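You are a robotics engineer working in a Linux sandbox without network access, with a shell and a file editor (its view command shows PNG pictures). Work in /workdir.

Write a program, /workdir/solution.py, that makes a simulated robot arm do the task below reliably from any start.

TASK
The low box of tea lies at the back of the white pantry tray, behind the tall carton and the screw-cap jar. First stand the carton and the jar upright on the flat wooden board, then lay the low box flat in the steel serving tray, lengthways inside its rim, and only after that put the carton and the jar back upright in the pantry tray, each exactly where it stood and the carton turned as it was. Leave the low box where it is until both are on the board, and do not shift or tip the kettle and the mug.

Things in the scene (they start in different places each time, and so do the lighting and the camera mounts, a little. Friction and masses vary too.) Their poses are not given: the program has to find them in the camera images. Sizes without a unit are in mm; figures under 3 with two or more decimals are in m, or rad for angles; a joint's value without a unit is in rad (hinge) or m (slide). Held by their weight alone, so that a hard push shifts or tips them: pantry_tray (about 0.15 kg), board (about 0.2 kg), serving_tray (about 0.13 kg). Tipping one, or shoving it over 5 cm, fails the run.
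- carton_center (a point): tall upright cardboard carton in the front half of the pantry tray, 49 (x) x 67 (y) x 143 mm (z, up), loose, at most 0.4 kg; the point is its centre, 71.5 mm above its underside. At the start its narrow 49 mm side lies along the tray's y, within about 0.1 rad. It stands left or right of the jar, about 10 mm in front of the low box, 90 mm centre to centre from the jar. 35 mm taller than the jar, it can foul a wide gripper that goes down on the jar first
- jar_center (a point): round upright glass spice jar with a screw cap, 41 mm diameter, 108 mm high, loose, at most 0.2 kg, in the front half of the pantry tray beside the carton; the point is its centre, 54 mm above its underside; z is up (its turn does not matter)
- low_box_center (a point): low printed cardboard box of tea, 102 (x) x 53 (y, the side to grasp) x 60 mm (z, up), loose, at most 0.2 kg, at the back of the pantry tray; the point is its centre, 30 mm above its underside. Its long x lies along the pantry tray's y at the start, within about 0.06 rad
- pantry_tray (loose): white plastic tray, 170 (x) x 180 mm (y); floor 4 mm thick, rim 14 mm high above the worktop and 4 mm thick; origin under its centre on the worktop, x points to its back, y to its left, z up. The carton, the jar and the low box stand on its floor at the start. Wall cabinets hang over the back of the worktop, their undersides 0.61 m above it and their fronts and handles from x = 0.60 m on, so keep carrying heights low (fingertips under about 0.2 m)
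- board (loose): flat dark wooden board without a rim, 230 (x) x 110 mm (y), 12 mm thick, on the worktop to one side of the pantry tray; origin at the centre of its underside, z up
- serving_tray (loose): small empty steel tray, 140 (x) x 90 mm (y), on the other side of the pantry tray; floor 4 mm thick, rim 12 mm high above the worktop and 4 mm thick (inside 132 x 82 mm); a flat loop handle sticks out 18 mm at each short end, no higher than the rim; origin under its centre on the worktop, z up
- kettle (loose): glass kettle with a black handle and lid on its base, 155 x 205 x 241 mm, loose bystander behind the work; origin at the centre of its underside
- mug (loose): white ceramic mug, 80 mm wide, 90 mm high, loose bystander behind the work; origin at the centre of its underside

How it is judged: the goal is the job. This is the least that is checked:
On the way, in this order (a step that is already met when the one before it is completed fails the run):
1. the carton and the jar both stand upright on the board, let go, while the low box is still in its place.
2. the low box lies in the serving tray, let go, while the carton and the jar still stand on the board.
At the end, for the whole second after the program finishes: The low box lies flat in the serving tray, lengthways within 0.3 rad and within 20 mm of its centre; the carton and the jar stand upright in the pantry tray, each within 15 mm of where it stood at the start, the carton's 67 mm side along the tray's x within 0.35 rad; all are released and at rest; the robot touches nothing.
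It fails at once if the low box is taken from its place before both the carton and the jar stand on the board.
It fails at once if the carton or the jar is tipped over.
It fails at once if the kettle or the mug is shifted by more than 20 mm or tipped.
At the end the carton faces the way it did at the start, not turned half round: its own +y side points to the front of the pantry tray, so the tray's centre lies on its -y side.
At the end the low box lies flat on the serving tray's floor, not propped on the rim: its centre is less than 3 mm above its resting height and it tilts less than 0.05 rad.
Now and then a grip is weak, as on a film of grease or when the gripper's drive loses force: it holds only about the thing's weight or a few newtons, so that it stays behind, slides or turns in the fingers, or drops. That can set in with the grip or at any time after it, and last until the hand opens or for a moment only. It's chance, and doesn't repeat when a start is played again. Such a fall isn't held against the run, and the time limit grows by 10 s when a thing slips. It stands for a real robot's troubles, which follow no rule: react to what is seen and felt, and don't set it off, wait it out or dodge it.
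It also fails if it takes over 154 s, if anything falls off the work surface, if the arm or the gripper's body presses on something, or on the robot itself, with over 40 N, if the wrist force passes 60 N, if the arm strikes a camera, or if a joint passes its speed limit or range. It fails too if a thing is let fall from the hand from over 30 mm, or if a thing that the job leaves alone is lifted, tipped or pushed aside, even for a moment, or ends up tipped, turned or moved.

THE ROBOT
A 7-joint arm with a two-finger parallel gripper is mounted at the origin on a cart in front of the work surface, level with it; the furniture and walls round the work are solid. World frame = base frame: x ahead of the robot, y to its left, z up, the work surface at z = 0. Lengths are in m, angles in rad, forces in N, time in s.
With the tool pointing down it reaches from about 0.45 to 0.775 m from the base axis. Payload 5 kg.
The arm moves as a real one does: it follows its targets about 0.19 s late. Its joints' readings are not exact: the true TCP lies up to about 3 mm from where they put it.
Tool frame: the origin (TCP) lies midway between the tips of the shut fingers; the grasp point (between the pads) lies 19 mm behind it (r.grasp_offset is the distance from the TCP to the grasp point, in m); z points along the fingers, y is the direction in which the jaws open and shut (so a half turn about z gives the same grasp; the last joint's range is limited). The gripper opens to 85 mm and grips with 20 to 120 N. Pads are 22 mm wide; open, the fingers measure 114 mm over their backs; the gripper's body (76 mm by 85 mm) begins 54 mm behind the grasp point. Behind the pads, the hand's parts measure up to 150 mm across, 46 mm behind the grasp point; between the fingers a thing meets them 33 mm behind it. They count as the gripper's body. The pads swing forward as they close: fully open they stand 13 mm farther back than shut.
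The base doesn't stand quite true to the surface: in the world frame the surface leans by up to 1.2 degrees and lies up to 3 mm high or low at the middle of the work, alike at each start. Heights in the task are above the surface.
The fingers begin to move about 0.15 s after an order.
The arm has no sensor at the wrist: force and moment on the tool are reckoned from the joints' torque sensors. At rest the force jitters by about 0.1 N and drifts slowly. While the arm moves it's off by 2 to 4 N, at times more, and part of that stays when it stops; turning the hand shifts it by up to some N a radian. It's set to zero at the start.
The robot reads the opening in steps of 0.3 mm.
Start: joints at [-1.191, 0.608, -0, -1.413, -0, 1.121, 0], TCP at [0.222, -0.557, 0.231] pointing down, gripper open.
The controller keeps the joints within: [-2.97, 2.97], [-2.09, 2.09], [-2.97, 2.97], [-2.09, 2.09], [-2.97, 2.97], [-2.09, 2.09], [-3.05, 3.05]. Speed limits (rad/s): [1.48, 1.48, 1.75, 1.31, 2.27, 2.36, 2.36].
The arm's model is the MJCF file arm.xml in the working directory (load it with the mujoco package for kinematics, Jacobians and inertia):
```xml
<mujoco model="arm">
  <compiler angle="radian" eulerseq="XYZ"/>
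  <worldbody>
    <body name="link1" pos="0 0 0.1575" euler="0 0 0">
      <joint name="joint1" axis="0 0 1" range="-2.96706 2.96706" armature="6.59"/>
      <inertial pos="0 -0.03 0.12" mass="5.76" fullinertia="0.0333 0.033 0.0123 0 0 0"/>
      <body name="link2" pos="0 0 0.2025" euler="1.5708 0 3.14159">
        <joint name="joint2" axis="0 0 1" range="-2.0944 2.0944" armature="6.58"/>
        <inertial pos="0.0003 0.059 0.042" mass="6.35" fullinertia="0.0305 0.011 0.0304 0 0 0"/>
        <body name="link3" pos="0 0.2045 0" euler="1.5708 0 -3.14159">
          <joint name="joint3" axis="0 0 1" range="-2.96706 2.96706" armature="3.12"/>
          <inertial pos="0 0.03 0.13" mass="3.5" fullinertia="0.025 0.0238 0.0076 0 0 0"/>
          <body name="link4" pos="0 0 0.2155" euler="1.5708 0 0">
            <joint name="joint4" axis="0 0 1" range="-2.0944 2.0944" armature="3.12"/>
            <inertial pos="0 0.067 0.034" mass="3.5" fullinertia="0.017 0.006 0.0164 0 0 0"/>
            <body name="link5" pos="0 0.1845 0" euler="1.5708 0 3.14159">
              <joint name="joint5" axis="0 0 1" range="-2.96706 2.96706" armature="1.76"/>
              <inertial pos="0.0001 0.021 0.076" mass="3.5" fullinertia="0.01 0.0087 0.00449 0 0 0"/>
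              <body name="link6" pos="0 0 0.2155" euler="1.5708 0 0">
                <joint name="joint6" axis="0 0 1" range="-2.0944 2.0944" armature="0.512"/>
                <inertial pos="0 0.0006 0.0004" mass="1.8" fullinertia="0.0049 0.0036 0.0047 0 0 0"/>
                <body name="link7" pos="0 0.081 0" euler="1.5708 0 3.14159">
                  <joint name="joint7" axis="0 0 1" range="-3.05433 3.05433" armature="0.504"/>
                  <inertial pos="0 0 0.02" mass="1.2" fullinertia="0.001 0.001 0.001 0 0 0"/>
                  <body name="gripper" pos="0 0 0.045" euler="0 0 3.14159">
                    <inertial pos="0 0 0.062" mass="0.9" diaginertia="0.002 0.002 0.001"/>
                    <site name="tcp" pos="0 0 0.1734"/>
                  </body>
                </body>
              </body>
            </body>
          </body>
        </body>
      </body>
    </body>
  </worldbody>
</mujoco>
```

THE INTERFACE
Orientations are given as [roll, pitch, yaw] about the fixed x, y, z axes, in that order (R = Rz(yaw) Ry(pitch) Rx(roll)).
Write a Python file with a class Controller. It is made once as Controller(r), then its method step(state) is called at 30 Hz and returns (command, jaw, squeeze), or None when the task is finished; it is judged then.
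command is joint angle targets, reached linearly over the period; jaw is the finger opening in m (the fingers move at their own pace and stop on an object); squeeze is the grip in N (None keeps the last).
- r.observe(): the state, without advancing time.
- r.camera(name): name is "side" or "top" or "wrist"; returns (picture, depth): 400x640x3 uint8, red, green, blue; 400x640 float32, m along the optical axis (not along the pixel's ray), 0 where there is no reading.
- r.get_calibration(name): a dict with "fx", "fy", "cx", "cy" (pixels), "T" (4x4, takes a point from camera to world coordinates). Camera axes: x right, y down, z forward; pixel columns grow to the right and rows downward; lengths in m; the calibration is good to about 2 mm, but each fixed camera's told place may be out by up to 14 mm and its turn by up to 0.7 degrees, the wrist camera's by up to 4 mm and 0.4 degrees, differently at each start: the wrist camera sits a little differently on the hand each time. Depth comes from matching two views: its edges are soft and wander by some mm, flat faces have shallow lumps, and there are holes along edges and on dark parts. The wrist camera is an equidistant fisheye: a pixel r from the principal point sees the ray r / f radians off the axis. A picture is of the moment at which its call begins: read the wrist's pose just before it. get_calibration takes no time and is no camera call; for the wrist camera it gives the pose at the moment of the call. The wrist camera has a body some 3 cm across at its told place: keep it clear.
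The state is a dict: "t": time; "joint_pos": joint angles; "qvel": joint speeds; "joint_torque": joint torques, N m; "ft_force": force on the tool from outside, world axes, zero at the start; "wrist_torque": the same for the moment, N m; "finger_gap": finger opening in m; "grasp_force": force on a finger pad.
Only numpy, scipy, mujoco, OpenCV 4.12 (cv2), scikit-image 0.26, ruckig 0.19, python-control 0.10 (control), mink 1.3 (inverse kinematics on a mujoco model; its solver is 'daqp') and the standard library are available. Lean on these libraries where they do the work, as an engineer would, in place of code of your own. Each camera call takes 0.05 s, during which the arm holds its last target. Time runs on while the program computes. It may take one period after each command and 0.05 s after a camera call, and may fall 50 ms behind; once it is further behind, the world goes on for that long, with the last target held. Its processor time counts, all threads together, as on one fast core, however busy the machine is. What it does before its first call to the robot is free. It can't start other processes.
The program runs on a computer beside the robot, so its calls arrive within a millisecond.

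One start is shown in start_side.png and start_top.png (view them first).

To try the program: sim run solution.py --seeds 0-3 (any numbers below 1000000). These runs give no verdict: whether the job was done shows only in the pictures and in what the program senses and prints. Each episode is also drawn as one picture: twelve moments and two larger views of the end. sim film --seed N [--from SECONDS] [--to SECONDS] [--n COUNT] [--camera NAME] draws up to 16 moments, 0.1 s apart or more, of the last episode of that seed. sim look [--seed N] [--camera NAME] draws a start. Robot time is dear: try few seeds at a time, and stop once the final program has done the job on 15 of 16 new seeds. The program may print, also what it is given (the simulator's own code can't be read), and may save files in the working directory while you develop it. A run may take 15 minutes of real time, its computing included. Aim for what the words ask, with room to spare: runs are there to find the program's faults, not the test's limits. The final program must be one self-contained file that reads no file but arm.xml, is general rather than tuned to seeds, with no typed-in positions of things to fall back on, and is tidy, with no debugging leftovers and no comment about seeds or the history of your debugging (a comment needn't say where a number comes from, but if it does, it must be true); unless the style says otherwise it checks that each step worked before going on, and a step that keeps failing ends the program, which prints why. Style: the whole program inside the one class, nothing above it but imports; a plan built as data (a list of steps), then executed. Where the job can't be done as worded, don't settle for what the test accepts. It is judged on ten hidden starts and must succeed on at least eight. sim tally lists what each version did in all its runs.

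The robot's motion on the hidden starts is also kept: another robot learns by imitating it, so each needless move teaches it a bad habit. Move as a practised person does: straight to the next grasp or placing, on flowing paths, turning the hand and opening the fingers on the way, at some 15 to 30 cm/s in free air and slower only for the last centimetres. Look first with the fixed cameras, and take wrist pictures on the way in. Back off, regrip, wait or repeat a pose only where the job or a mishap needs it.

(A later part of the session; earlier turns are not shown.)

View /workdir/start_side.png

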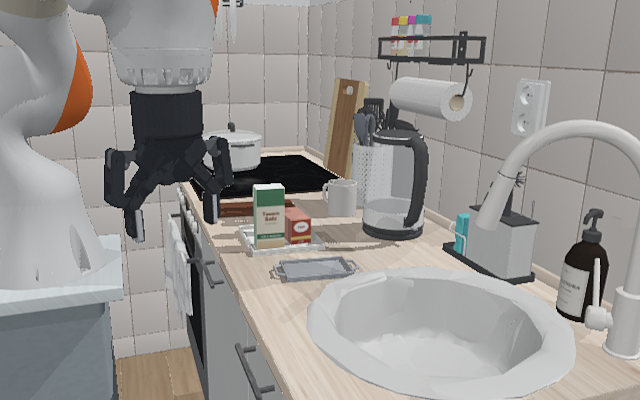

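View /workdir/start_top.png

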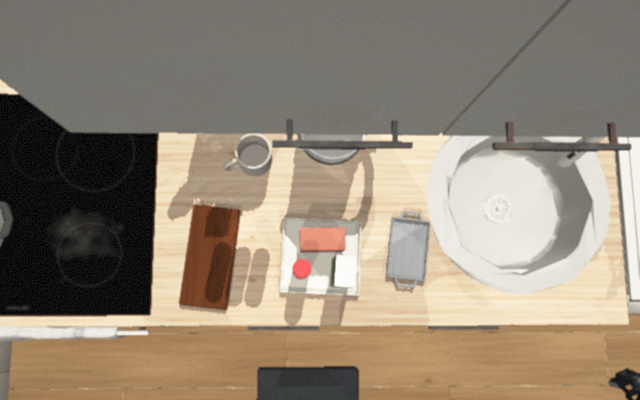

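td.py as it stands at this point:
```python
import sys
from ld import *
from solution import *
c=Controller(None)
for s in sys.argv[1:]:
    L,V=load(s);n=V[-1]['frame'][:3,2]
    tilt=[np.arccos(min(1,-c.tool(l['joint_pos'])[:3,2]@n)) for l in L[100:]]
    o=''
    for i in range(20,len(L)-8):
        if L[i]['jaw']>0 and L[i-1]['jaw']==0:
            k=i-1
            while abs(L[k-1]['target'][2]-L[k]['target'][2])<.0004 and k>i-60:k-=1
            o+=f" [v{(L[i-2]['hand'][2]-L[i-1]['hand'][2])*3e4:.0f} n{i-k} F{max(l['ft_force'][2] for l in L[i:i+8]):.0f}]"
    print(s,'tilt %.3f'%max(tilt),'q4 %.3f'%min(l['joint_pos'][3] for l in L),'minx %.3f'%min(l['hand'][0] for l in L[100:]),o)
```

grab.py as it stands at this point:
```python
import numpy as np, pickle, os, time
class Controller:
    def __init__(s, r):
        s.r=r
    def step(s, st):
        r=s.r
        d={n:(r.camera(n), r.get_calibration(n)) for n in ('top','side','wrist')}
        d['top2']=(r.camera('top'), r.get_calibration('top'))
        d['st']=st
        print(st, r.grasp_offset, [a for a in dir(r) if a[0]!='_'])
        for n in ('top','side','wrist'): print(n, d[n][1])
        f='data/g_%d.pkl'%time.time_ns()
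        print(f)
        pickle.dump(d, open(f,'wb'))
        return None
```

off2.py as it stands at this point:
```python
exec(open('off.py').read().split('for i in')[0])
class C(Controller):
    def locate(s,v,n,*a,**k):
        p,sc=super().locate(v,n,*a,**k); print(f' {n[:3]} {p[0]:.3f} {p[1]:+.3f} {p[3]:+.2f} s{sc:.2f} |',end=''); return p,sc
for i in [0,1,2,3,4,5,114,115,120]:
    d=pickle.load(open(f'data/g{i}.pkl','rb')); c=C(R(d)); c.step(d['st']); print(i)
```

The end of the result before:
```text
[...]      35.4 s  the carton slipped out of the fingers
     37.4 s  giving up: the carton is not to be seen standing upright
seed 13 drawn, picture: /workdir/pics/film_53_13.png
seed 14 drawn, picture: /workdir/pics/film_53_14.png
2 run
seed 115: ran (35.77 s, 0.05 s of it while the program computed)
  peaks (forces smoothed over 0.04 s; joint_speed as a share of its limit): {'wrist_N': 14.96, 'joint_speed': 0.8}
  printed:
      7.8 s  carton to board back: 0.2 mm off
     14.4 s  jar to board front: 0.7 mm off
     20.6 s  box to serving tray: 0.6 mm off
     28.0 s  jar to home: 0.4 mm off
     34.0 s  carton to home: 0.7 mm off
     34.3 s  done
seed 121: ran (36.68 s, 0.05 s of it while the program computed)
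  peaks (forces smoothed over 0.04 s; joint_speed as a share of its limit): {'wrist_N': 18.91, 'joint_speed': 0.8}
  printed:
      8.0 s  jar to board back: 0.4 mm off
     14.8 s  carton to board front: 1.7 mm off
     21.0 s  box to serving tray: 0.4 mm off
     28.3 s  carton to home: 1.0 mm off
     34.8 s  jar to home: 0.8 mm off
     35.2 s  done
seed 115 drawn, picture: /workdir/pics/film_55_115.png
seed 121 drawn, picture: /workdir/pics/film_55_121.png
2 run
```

```bash
cd /workdir; sim film --seed 13 --from 13.8 --to 14.6 --n 8 --camera wrist;sim film --seed 14 --from 35.0 --to 35.8 --n 8 --camera wrist; python -c "
import cv2,numpy as np,glob,os
f=sorted(glob.glob('pics/part_*'),key=os.path.getmtime)[-2:];cv2.imwrite('pics/a.png',np.vstack([cv2.imread(x) for x in f]))"; python td.py 115 121
```

View /workdir/pics/a.png

```text
picture: /workdir/pics/part_2_13.png
picture: /workdir/pics/part_3_14.png
115 tilt 0.001 q4 -2.018 minx 0.455  [v4 n20 F11] [v6 n17 F20] [v7 n14 F11] [v5 n18 F19] [v5 n18 F19]
121 tilt 0.001 q4 -2.060 minx 0.430  [v4 n22 F14] [v5 n22 F14] [v3 n21 F17] [v6 n20 F22] [v5 n20 F24]
```

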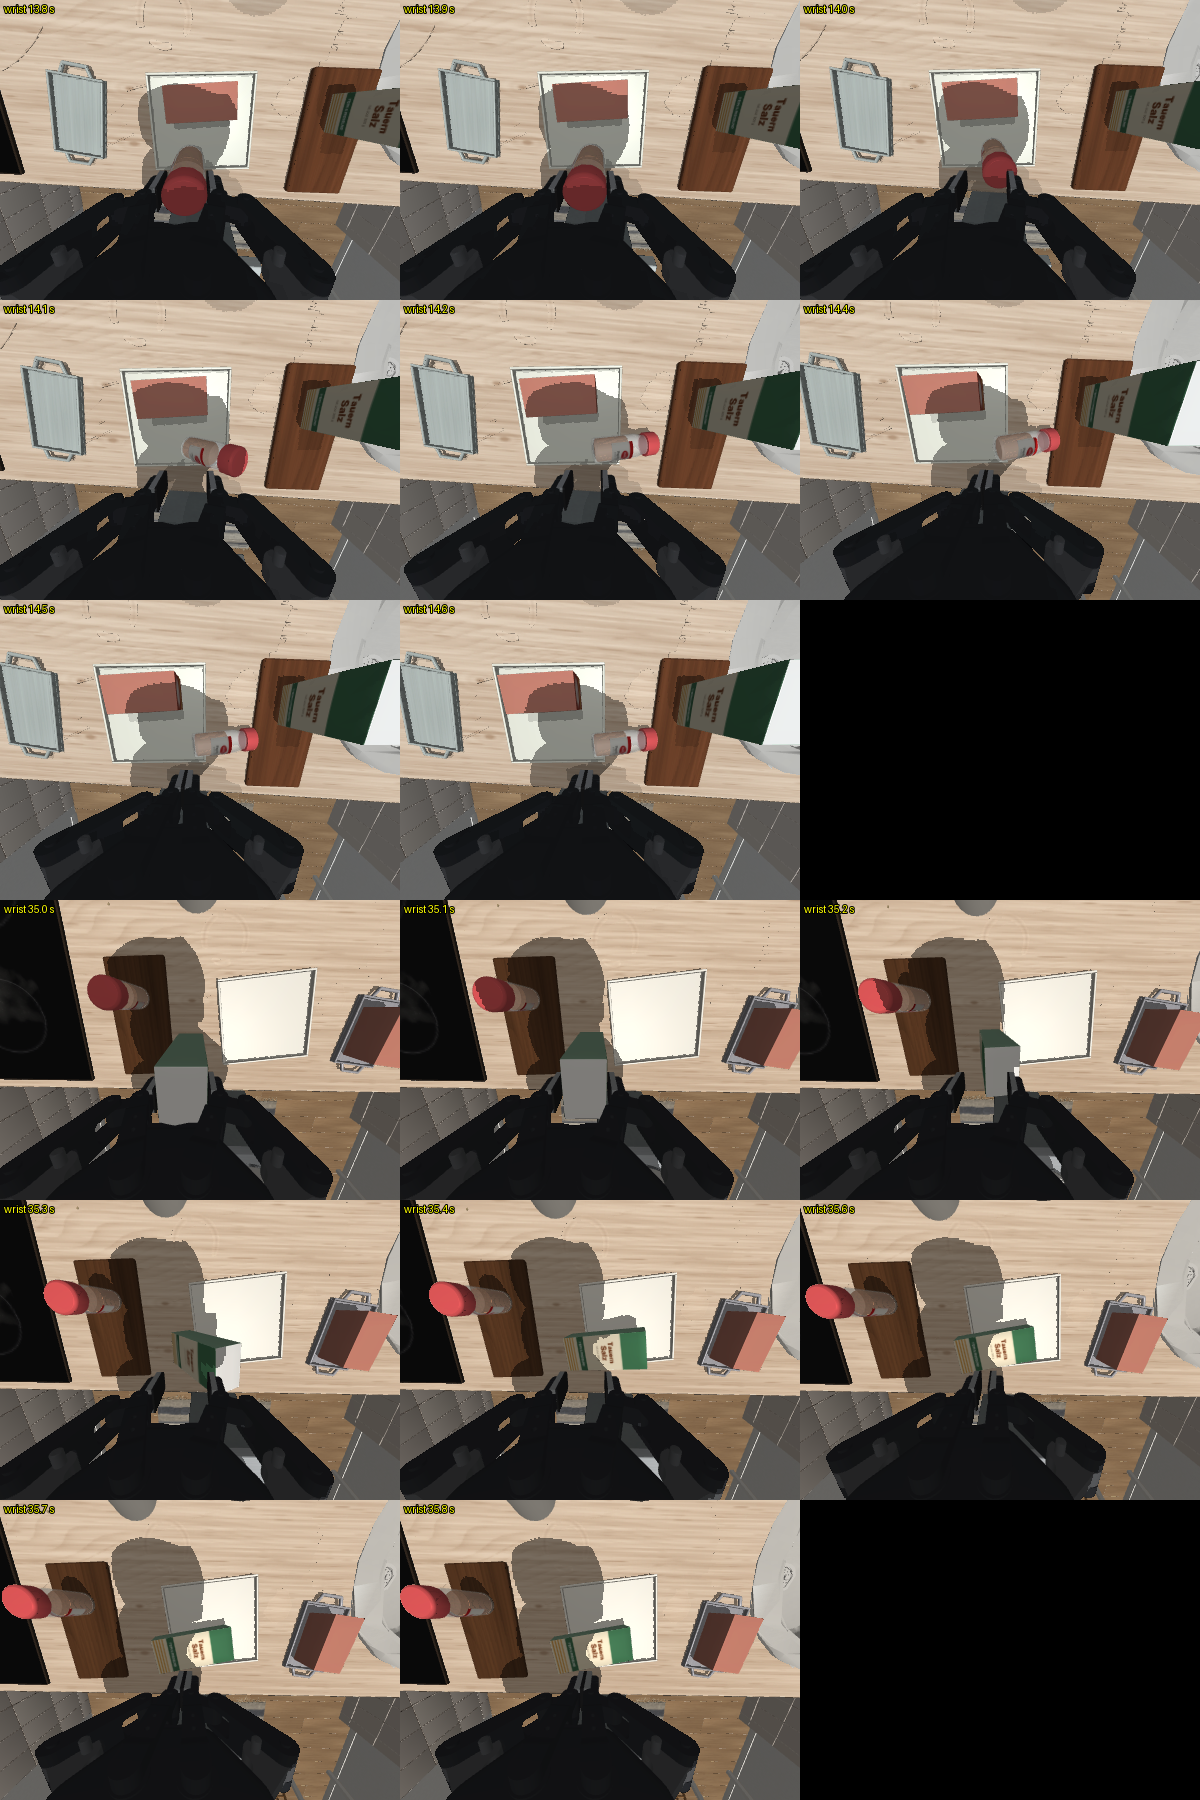

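```bash
cd /workdir; awk 'length>100{print FILENAME":"NR}' solution.py; python -m pyflakes solution.py 2>&1 | head; md5sum solution.py; sim run solution.py --seeds 2000-2007 | tee f1.txt
```

```text
84b4b5876e13e1ab18ccf92f6cfe047d  solution.py
seed 2000: ran (36.33 s, 0.37 s of it while the program computed)
  peaks (forces smoothed over 0.04 s; joint_speed as a share of its limit): {'wrist_N': 16.54, 'joint_speed': 0.72}
  printed:
      8.3 s  carton to board back: 0.5 mm off
     14.9 s  jar to board front: 0.9 mm off
     21.5 s  box to serving tray: 0.4 mm off
     28.8 s  jar to home: 0.9 mm off
     34.8 s  carton to home: 0.8 mm off
     35.0 s  done
seed 2001: ran (34.55 s, 0.28 s of it while the program computed)
  peaks (forces smoothed over 0.04 s; joint_speed as a share of its limit): {'wrist_N': 17.75, 'joint_speed': 0.78}
  printed:
      7.6 s  jar to board back: 0.1 mm off
     13.8 s  carton to board front: 0.7 mm off
     20.1 s  box to serving tray: 0.3 mm off
     27.1 s  carton to home: 1.2 mm off
     32.8 s  jar to home: 0.8 mm off
     33.2 s  done
seed 2002: ran (37.25 s, 0.25 s of it while the program computed)
  peaks (forces smoothed over 0.04 s; joint_speed as a share of its limit): {'wrist_N': 19.92, 'joint_speed': 0.74}
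  printed:
      7.9 s  carton to board back: 0.4 mm off
     14.0 s  jar to board front: 0.8 mm off
     17.2 s  the box slipped as it was lifted
     22.9 s  box to serving tray: 0.7 mm off
     29.9 s  jar to home: 0.7 mm off
     35.7 s  carton to home: 0.9 mm off
     36.0 s  done
seed 2003: ran (36.33 s, 0.29 s of it while the program computed)
  peaks (forces smoothed over 0.04 s; joint_speed as a share of its limit): {'wrist_N': 20.62, 'joint_speed': 0.79}
  printed:
      7.8 s  carton to board back: 1.0 mm off
     14.5 s  jar to board front: 0.4 mm off
     20.9 s  box to serving tray: 0.6 mm off
     28.5 s  jar to home: 1.0 mm off
     34.7 s  carton to home: 0.7 mm off
     35.0 s  done
seed 2004: ran (34.74 s, 0.24 s of it while the program computed)
  peaks (forces smoothed over 0.04 s; joint_speed as a share of its limit): {'wrist_N': 20.88, 'joint_speed': 0.78}
  printed:
      7.6 s  jar to board back: 0.7 mm off
     13.8 s  carton to board front: 1.0 mm off
     20.1 s  box to serving tray: 0.7 mm off
     27.1 s  carton to home: 1.2 mm off
     33.0 s  jar to home: 0.7 mm off
     33.4 s  done
seed 2005: ran (35.55 s, 0.22 s of it while the program computed)
  peaks (forces smoothed over 0.04 s; joint_speed as a share of its limit): {'wrist_N': 17.48, 'joint_speed': 0.69}
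  printed:
      7.8 s  carton to board back: 0.7 mm off
     14.2 s  jar to board front: 0.4 mm off
     20.6 s  box to serving tray: 0.2 mm off
     28.0 s  jar to home: 0.6 mm off
     34.0 s  carton to home: 0.5 mm off
     34.2 s  done
seed 2006: ran (35.7 s, 0.1 s of it while the program computed)
  peaks (forces smoothed over 0.04 s; joint_speed as a share of its limit): {'wrist_N': 14.92, 'joint_speed': 0.71}
  printed:
      8.0 s  carton to board back: 0.4 mm off
     14.6 s  jar to board front: 0.6 mm off
     20.8 s  box to serving tray: 0.7 mm off
     28.1 s  jar to home: 1.1 mm off
     34.1 s  carton to home: 0.6 mm off
     34.4 s  done
seed 2007: ran (35.18 s, 0.08 s of it while the program computed)
  peaks (forces smoothed over 0.04 s; joint_speed as a share of its limit): {'wrist_N': 14.78, 'joint_speed': 0.73}
  printed:
      7.8 s  jar to board back: 0.7 mm off
     14.1 s  carton to board front: 0.6 mm off
     20.2 s  box to serving tray: 0.5 mm off
     27.4 s  carton to home: 0.7 mm off
     33.4 s  jar to home: 0.4 mm off
     33.9 s  done
seed 2000 drawn, picture: /workdir/pics/film_63_2000.png
seed 2001 drawn, picture: /workdir/pics/film_63_2001.png
seed 2002 drawn, picture: /workdir/pics/film_63_2002.png
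seed 2003 drawn, picture: /workdir/pics/film_63_2003.png
seed 2004 drawn, picture: /workdir/pics/film_63_2004.png
seed 2005 drawn, picture: /workdir/pics/film_63_2005.png
seed 2006 drawn, picture: /workdir/pics/film_63_2006.png
seed 2007 drawn, picture: /workdir/pics/film_63_2007.png
8 run
```

```bash
cd /workdir; sim film --seed 2002 --from 16.0 --to 19.3 --n 12 --camera wrist | awk '{system("cp " $2 " pics/slip.png")}'; sim run solution.py --seeds 2008-2015 | tee f2.txt | grep -v drawn; md5sum solution.py
python - <<'E'
import cv2,glob,numpy as np
for k in(0,1):
    t=[]
    for s in range(2000+8*k,2008+8*k):
        im=cv2.imread(glob.glob(f'pics/film_*_{s}.png')[0])
        z=lambda a:cv2.resize(a[85:175,95:195],(250,225),interpolation=cv2.INTER_CUBIC)
        r=np.hstack([z(im[:225,:300]),z(im[450:675,900:]),cv2.resize(im[675+170:675+400,720:1060],(333,225))])
        t.append(cv2.putText(r,str(s),(5,20),0,.7,(0,0,255),2))
    cv2.imwrite(f'pics/end{k}.png',np.hstack([np.vstack(t[:4]),np.vstack(t[4:])]))
E
```

View /workdir/pics/slip.png

View /workdir/pics/end0.png

View /workdir/pics/end1.png

```text
seed 2008: ran (38.28 s, 0.28 s of it while the program computed)
  peaks (forces smoothed over 0.04 s; joint_speed as a share of its limit): {'wrist_N': 15.39, 'joint_speed': 0.78}
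  printed:
      8.2 s  carton to board back: 0.4 mm off
     15.0 s  jar to board front: 0.5 mm off
     22.7 s  box to serving tray: 0.2 mm off
     30.4 s  jar to home: 0.8 mm off
     36.7 s  carton to home: 0.9 mm off
     37.0 s  done
seed 2009: ran (36.14 s, 0.24 s of it while the program computed)
  peaks (forces smoothed over 0.04 s; joint_speed as a share of its limit): {'wrist_N': 15.0, 'joint_speed': 0.68}
  printed:
      7.8 s  carton to board back: 0.8 mm off
     14.6 s  jar to board front: 1.0 mm off
     21.1 s  box to serving tray: 1.6 mm off
     28.7 s  jar to home: 0.8 mm off
     34.6 s  carton to home: 0.5 mm off
     34.8 s  done
seed 2010: ran (37.78 s, 0.32 s of it while the program computed)
  peaks (forces smoothed over 0.04 s; joint_speed as a share of its limit): {'wrist_N': 16.31, 'joint_speed': 0.76}
  printed:
      8.3 s  carton to board back: 0.8 mm off
     14.9 s  jar to board front: 0.4 mm off
     22.8 s  box to serving tray: 1.0 mm off
     30.1 s  jar to home: 1.0 mm off
     36.2 s  carton to home: 0.5 mm off
     36.5 s  done
seed 2011: ran (36.55 s, 0.25 s of it while the program computed)
  peaks (forces smoothed over 0.04 s; joint_speed as a share of its limit): {'wrist_N': 20.87, 'joint_speed': 0.8}
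  printed:
      8.3 s  jar to board back: 0.6 mm off
     15.0 s  carton to board front: 0.6 mm off
     21.1 s  box to serving tray: 1.0 mm off
     28.3 s  carton to home: 1.2 mm off
     34.8 s  jar to home: 0.3 mm off
     35.2 s  done
seed 2012: ran (34.87 s, 0.23 s of it while the program computed)
  peaks (forces smoothed over 0.04 s; joint_speed as a share of its limit): {'wrist_N': 16.75, 'joint_speed': 0.77}
  printed:
      7.3 s  carton to board back: 1.0 mm off
     13.5 s  jar to board front: 0.8 mm off
     20.3 s  box to serving tray: 0.2 mm off
     27.6 s  jar to home: 1.1 mm off
     33.3 s  carton to home: 0.8 mm off
     33.6 s  done
seed 2013: ran (34.23 s, 0.07 s of it while the program computed)
  peaks (forces smoothed over 0.04 s; joint_speed as a share of its limit): {'wrist_N': 18.34, 'joint_speed': 0.76}
  printed:
      7.4 s  jar to board back: 0.5 mm off
     13.6 s  carton to board front: 1.2 mm off
     19.5 s  box to serving tray: 1.2 mm off
     26.4 s  carton to home: 0.7 mm off
     32.5 s  jar to home: 1.0 mm off
     32.9 s  done
seed 2014: ran (34.88 s, 0.15 s of it while the program computed)
  peaks (forces smoothed over 0.04 s; joint_speed as a share of its limit): {'wrist_N': 16.33, 'joint_speed': 0.75}
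  printed:
      7.8 s  carton to board back: 0.6 mm off
     13.9 s  jar to board front: 0.4 mm off
     20.2 s  box to serving tray: 0.2 mm off
     27.4 s  jar to home: 0.5 mm off
     33.3 s  carton to home: 0.8 mm off
     33.6 s  done
seed 2015: ran (36.15 s)
  peaks (forces smoothed over 0.04 s; joint_speed as a share of its limit): {'wrist_N': 16.02, 'joint_speed': 0.79}
  printed:
      7.9 s  carton to board back: 0.3 mm off
     14.8 s  jar to board front: 0.8 mm off
     20.9 s  box to serving tray: 0.7 mm off
     28.3 s  jar to home: 0.7 mm off
     34.6 s  carton to home: 0.9 mm off
     34.9 s  done
8 run
84b4b5876e13e1ab18ccf92f6cfe047d  solution.py
```

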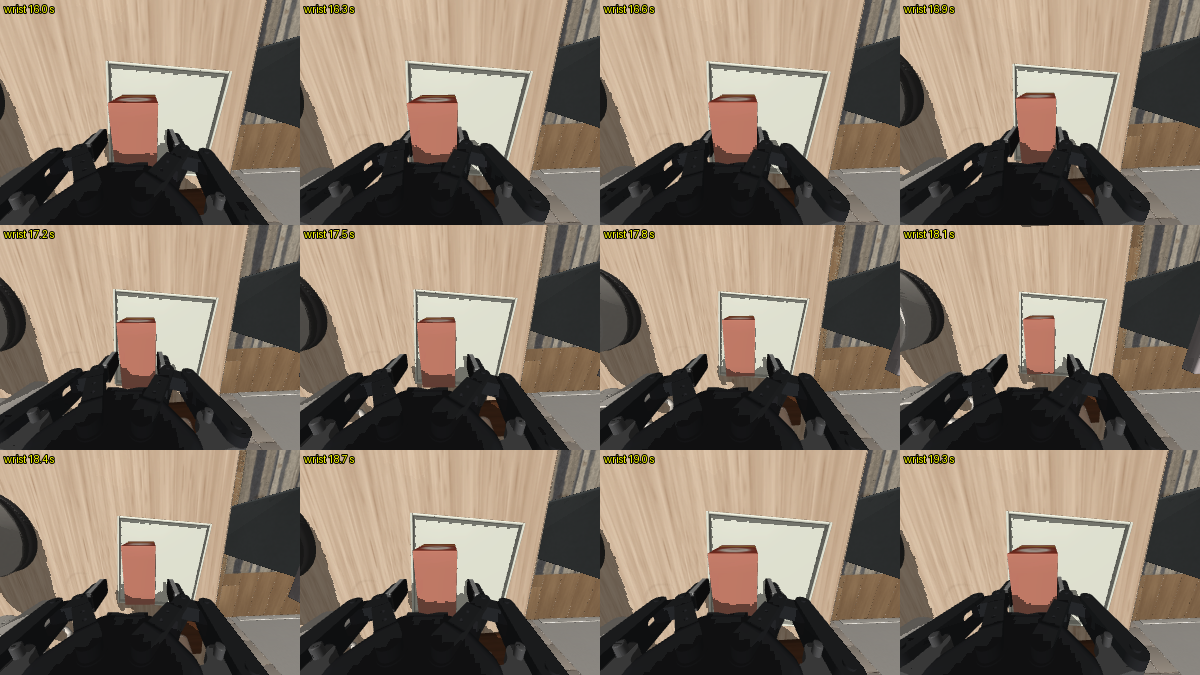

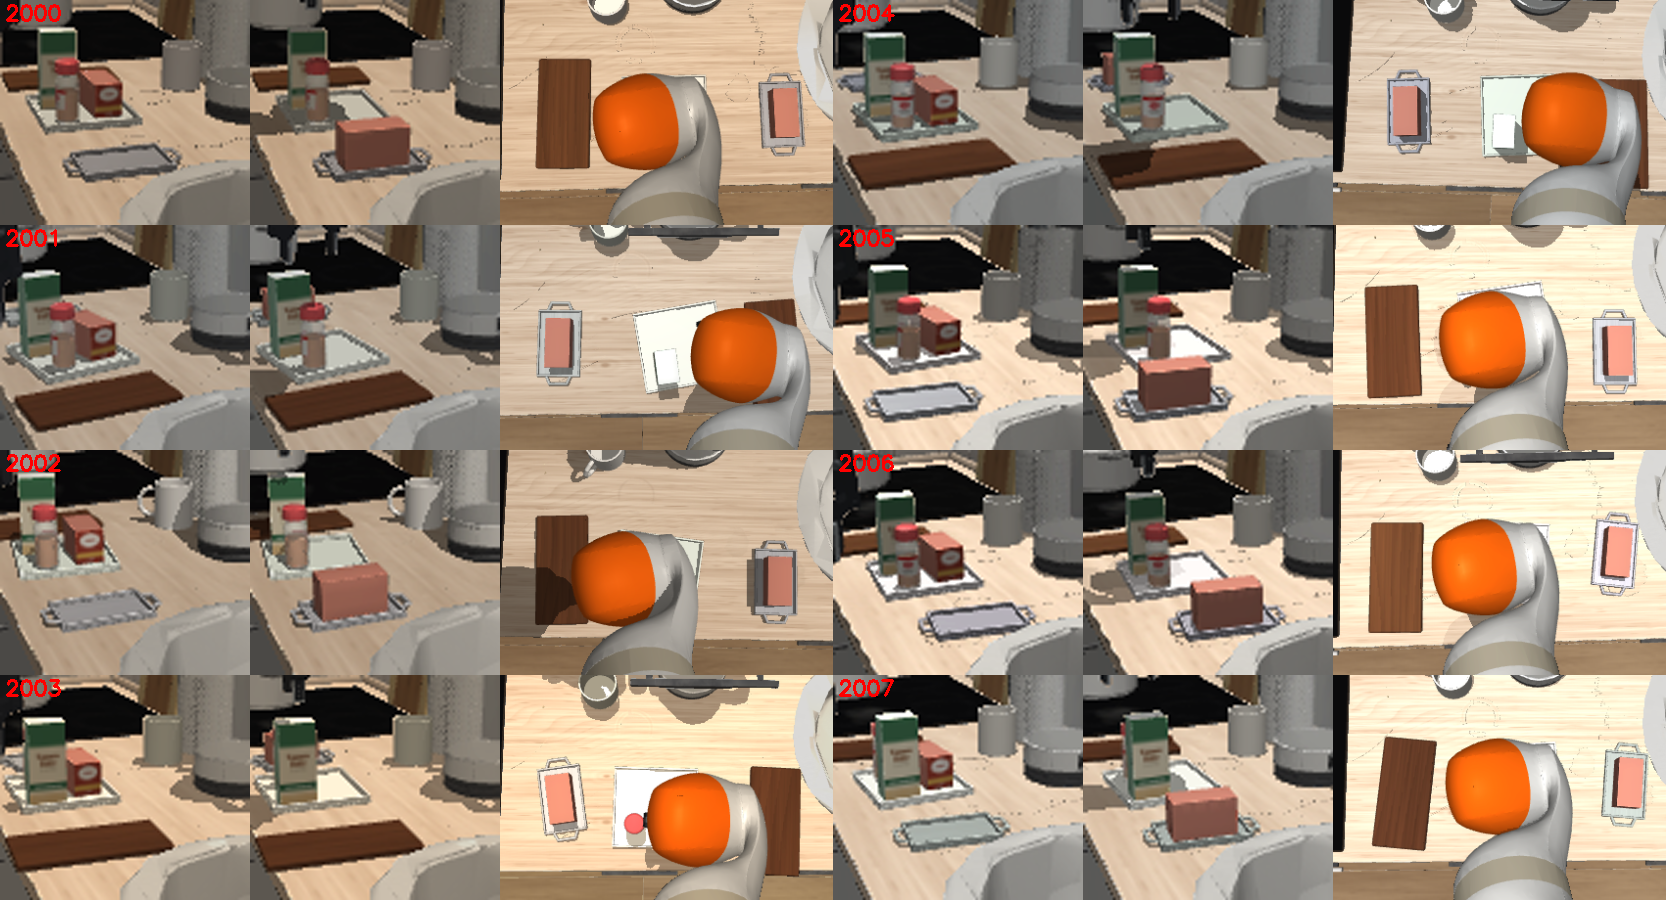

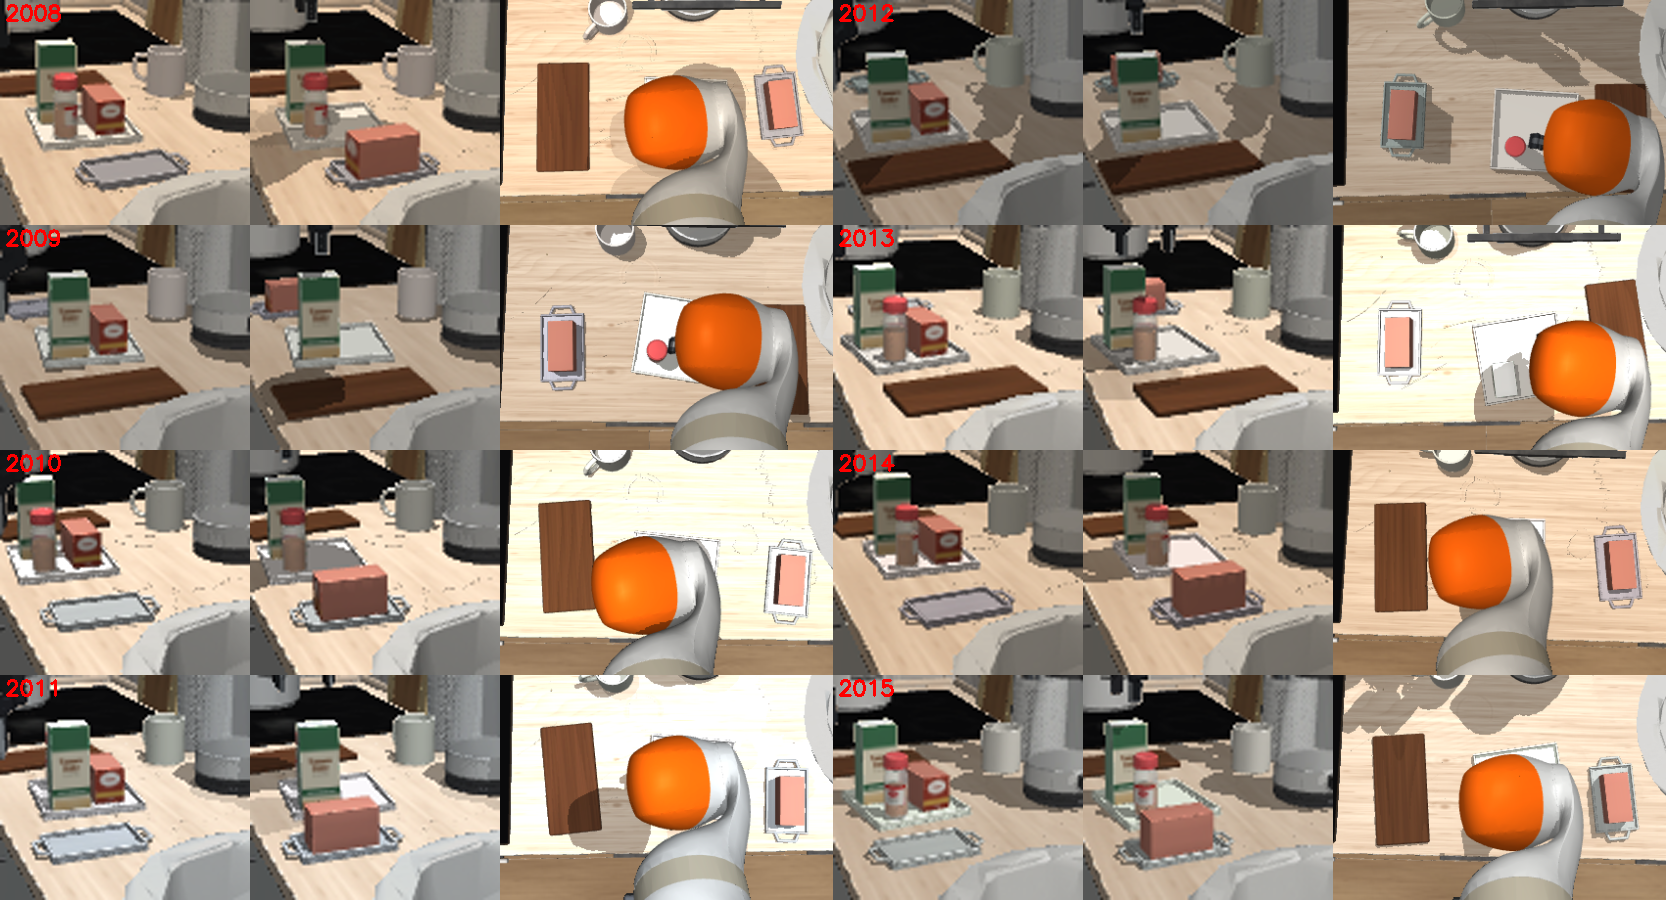

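```bash
cd /workdir; sim film --seed 2010 --from 16.6 --to 22.6 --n 16 --camera wrist | awk '{system("cp " $2 " pics/s1.png")}'; sim film --seed 2008 --from 16.6 --to 22.6 --n 16 --camera wrist | awk '{system("cp " $2 " pics/s2.png")}'
sim run grab.py --seeds 2010,2011,2013 | awk '/^seed/{s=$2; sub(":","",s)} /data\/g_/{system("mv " $1 " data/g" s ".pkl")}'; sed -i 's/for i in \[0.*\]:/for i in [2010,2011,2013]:/' off2.py; python off2.py; sim tally
```

View /workdir/pics/s1.png

View /workdir/pics/s2.png

```text
 box 0.506 +0.039 +1.45 s0.88 | car 0.437 +0.087 -0.18 s0.82 | jar 0.428 -0.002 +0.00 s0.85 | boa 0.508 +0.261 +0.09 s0.98 | ser 0.462 -0.200 -0.12 s0.88 |2010
 box 0.549 -0.008 +1.49 s0.91 | car 0.479 -0.049 -0.23 s0.81 | jar 0.480 +0.038 +0.00 s0.84 | boa 0.514 +0.245 +0.10 s0.96 | ser 0.465 -0.213 -0.08 s0.53 |2011
 box 0.525 -0.005 +1.71 s0.95 | car 0.447 +0.028 +0.05 s0.88 | jar 0.460 -0.060 +0.00 s0.92 | boa 0.536 -0.217 +0.11 s0.99 | ser 0.531 +0.246 +0.02 s0.79 |2013
version 1, grab.py: 12 runs, on seeds 0-5,114-115,120,2010-2011,2013; peak wrist force 0 N, highest fall 0 mm, largest shift of a thing to be left alone 0 mm
version 2, dev.py: 1 runs, on seeds 4; peak wrist force 60 N, highest fall 0 mm, largest shift of a thing to be left alone 1 mm
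version 3, dev.py: 2 runs, on seeds 5-6; peak wrist force 22 N, highest fall 0 mm, largest shift of a thing to be left alone 287 mm
version 4, dev.py: 4 runs, on seeds 0-3; peak wrist force 40 N, highest fall 0 mm, largest shift of a thing to be left alone 4 mm
version 5, dev.py: 8 runs, on seeds 4-11; peak wrist force 21 N, highest fall 0 mm, largest shift of a thing to be left alone 3 mm
version 6, dev.py: 1 runs, on seeds 12; peak wrist force 17 N, highest fall 30 mm, largest shift of a thing to be left alone 2 mm
version 7, dev.py: 2 runs, on seeds 13-14; peak wrist force 61 N, highest fall 31 mm, largest shift of a thing to be left alone 236 mm
version 8, surv.py: 24 runs, on seeds 100-123; peak wrist force 0 N, highest fall 0 mm, largest shift of a thing to be left alone 0 mm
version 9, dev.py: 2 runs, on seeds 13-14; peak wrist force 15 N, highest fall 37 mm, largest shift of a thing to be left alone 239 mm
version 10, dev.py: 2 runs, on seeds 115,121; peak wrist force 19 N, highest fall 0 mm, largest shift of a thing to be left alone 2 mm
version 11, solution.py as it stands: 16 runs, on seeds 2000-2015; peak wrist force 21 N, highest fall 0 mm, largest shift of a thing to be left alone 2 mm
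```

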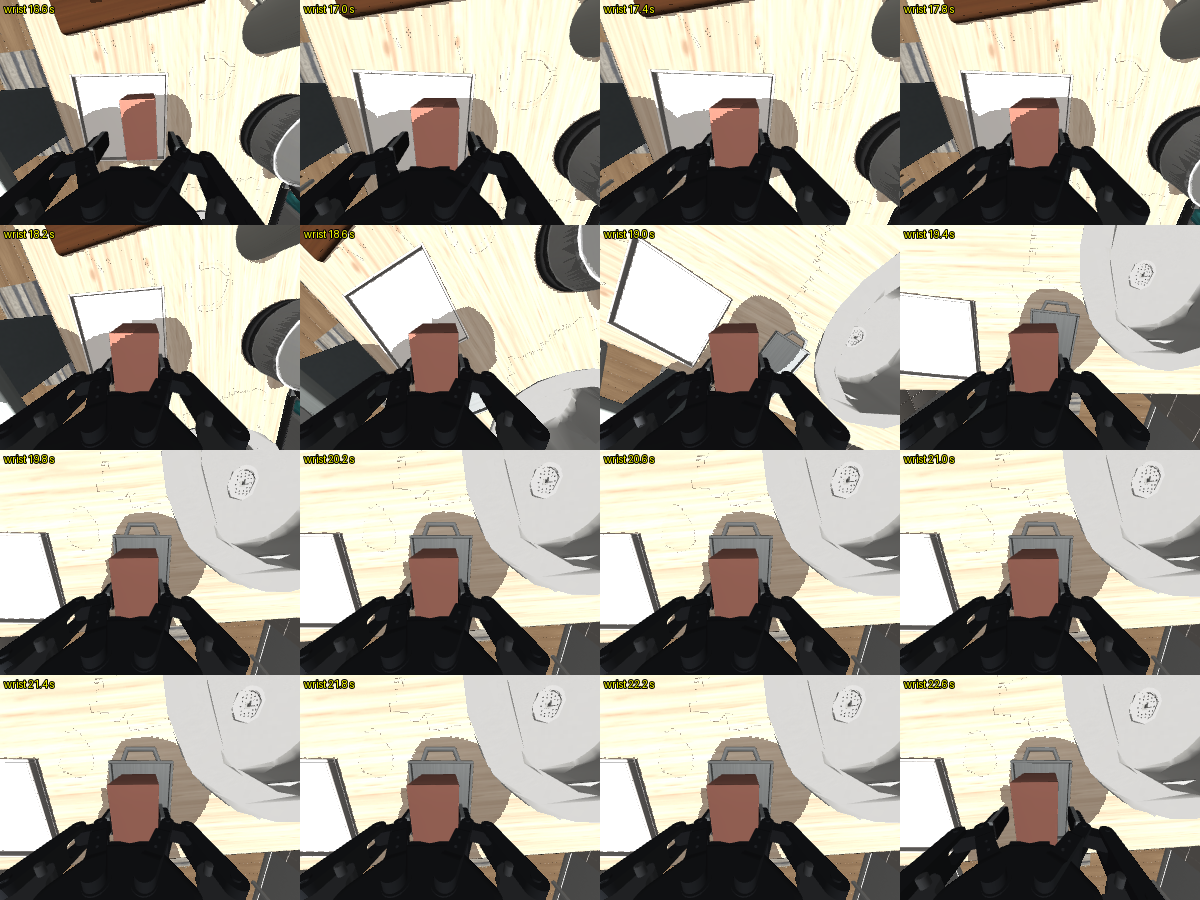

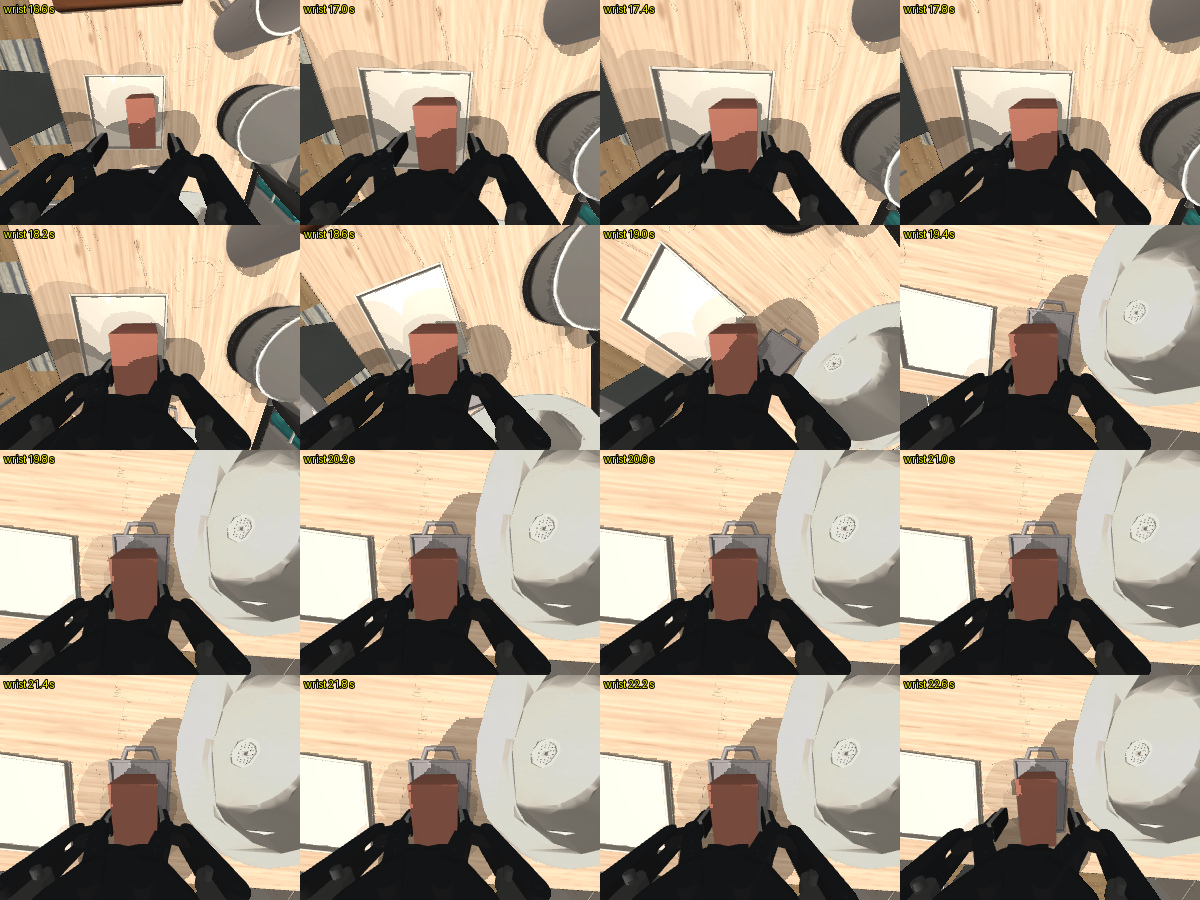

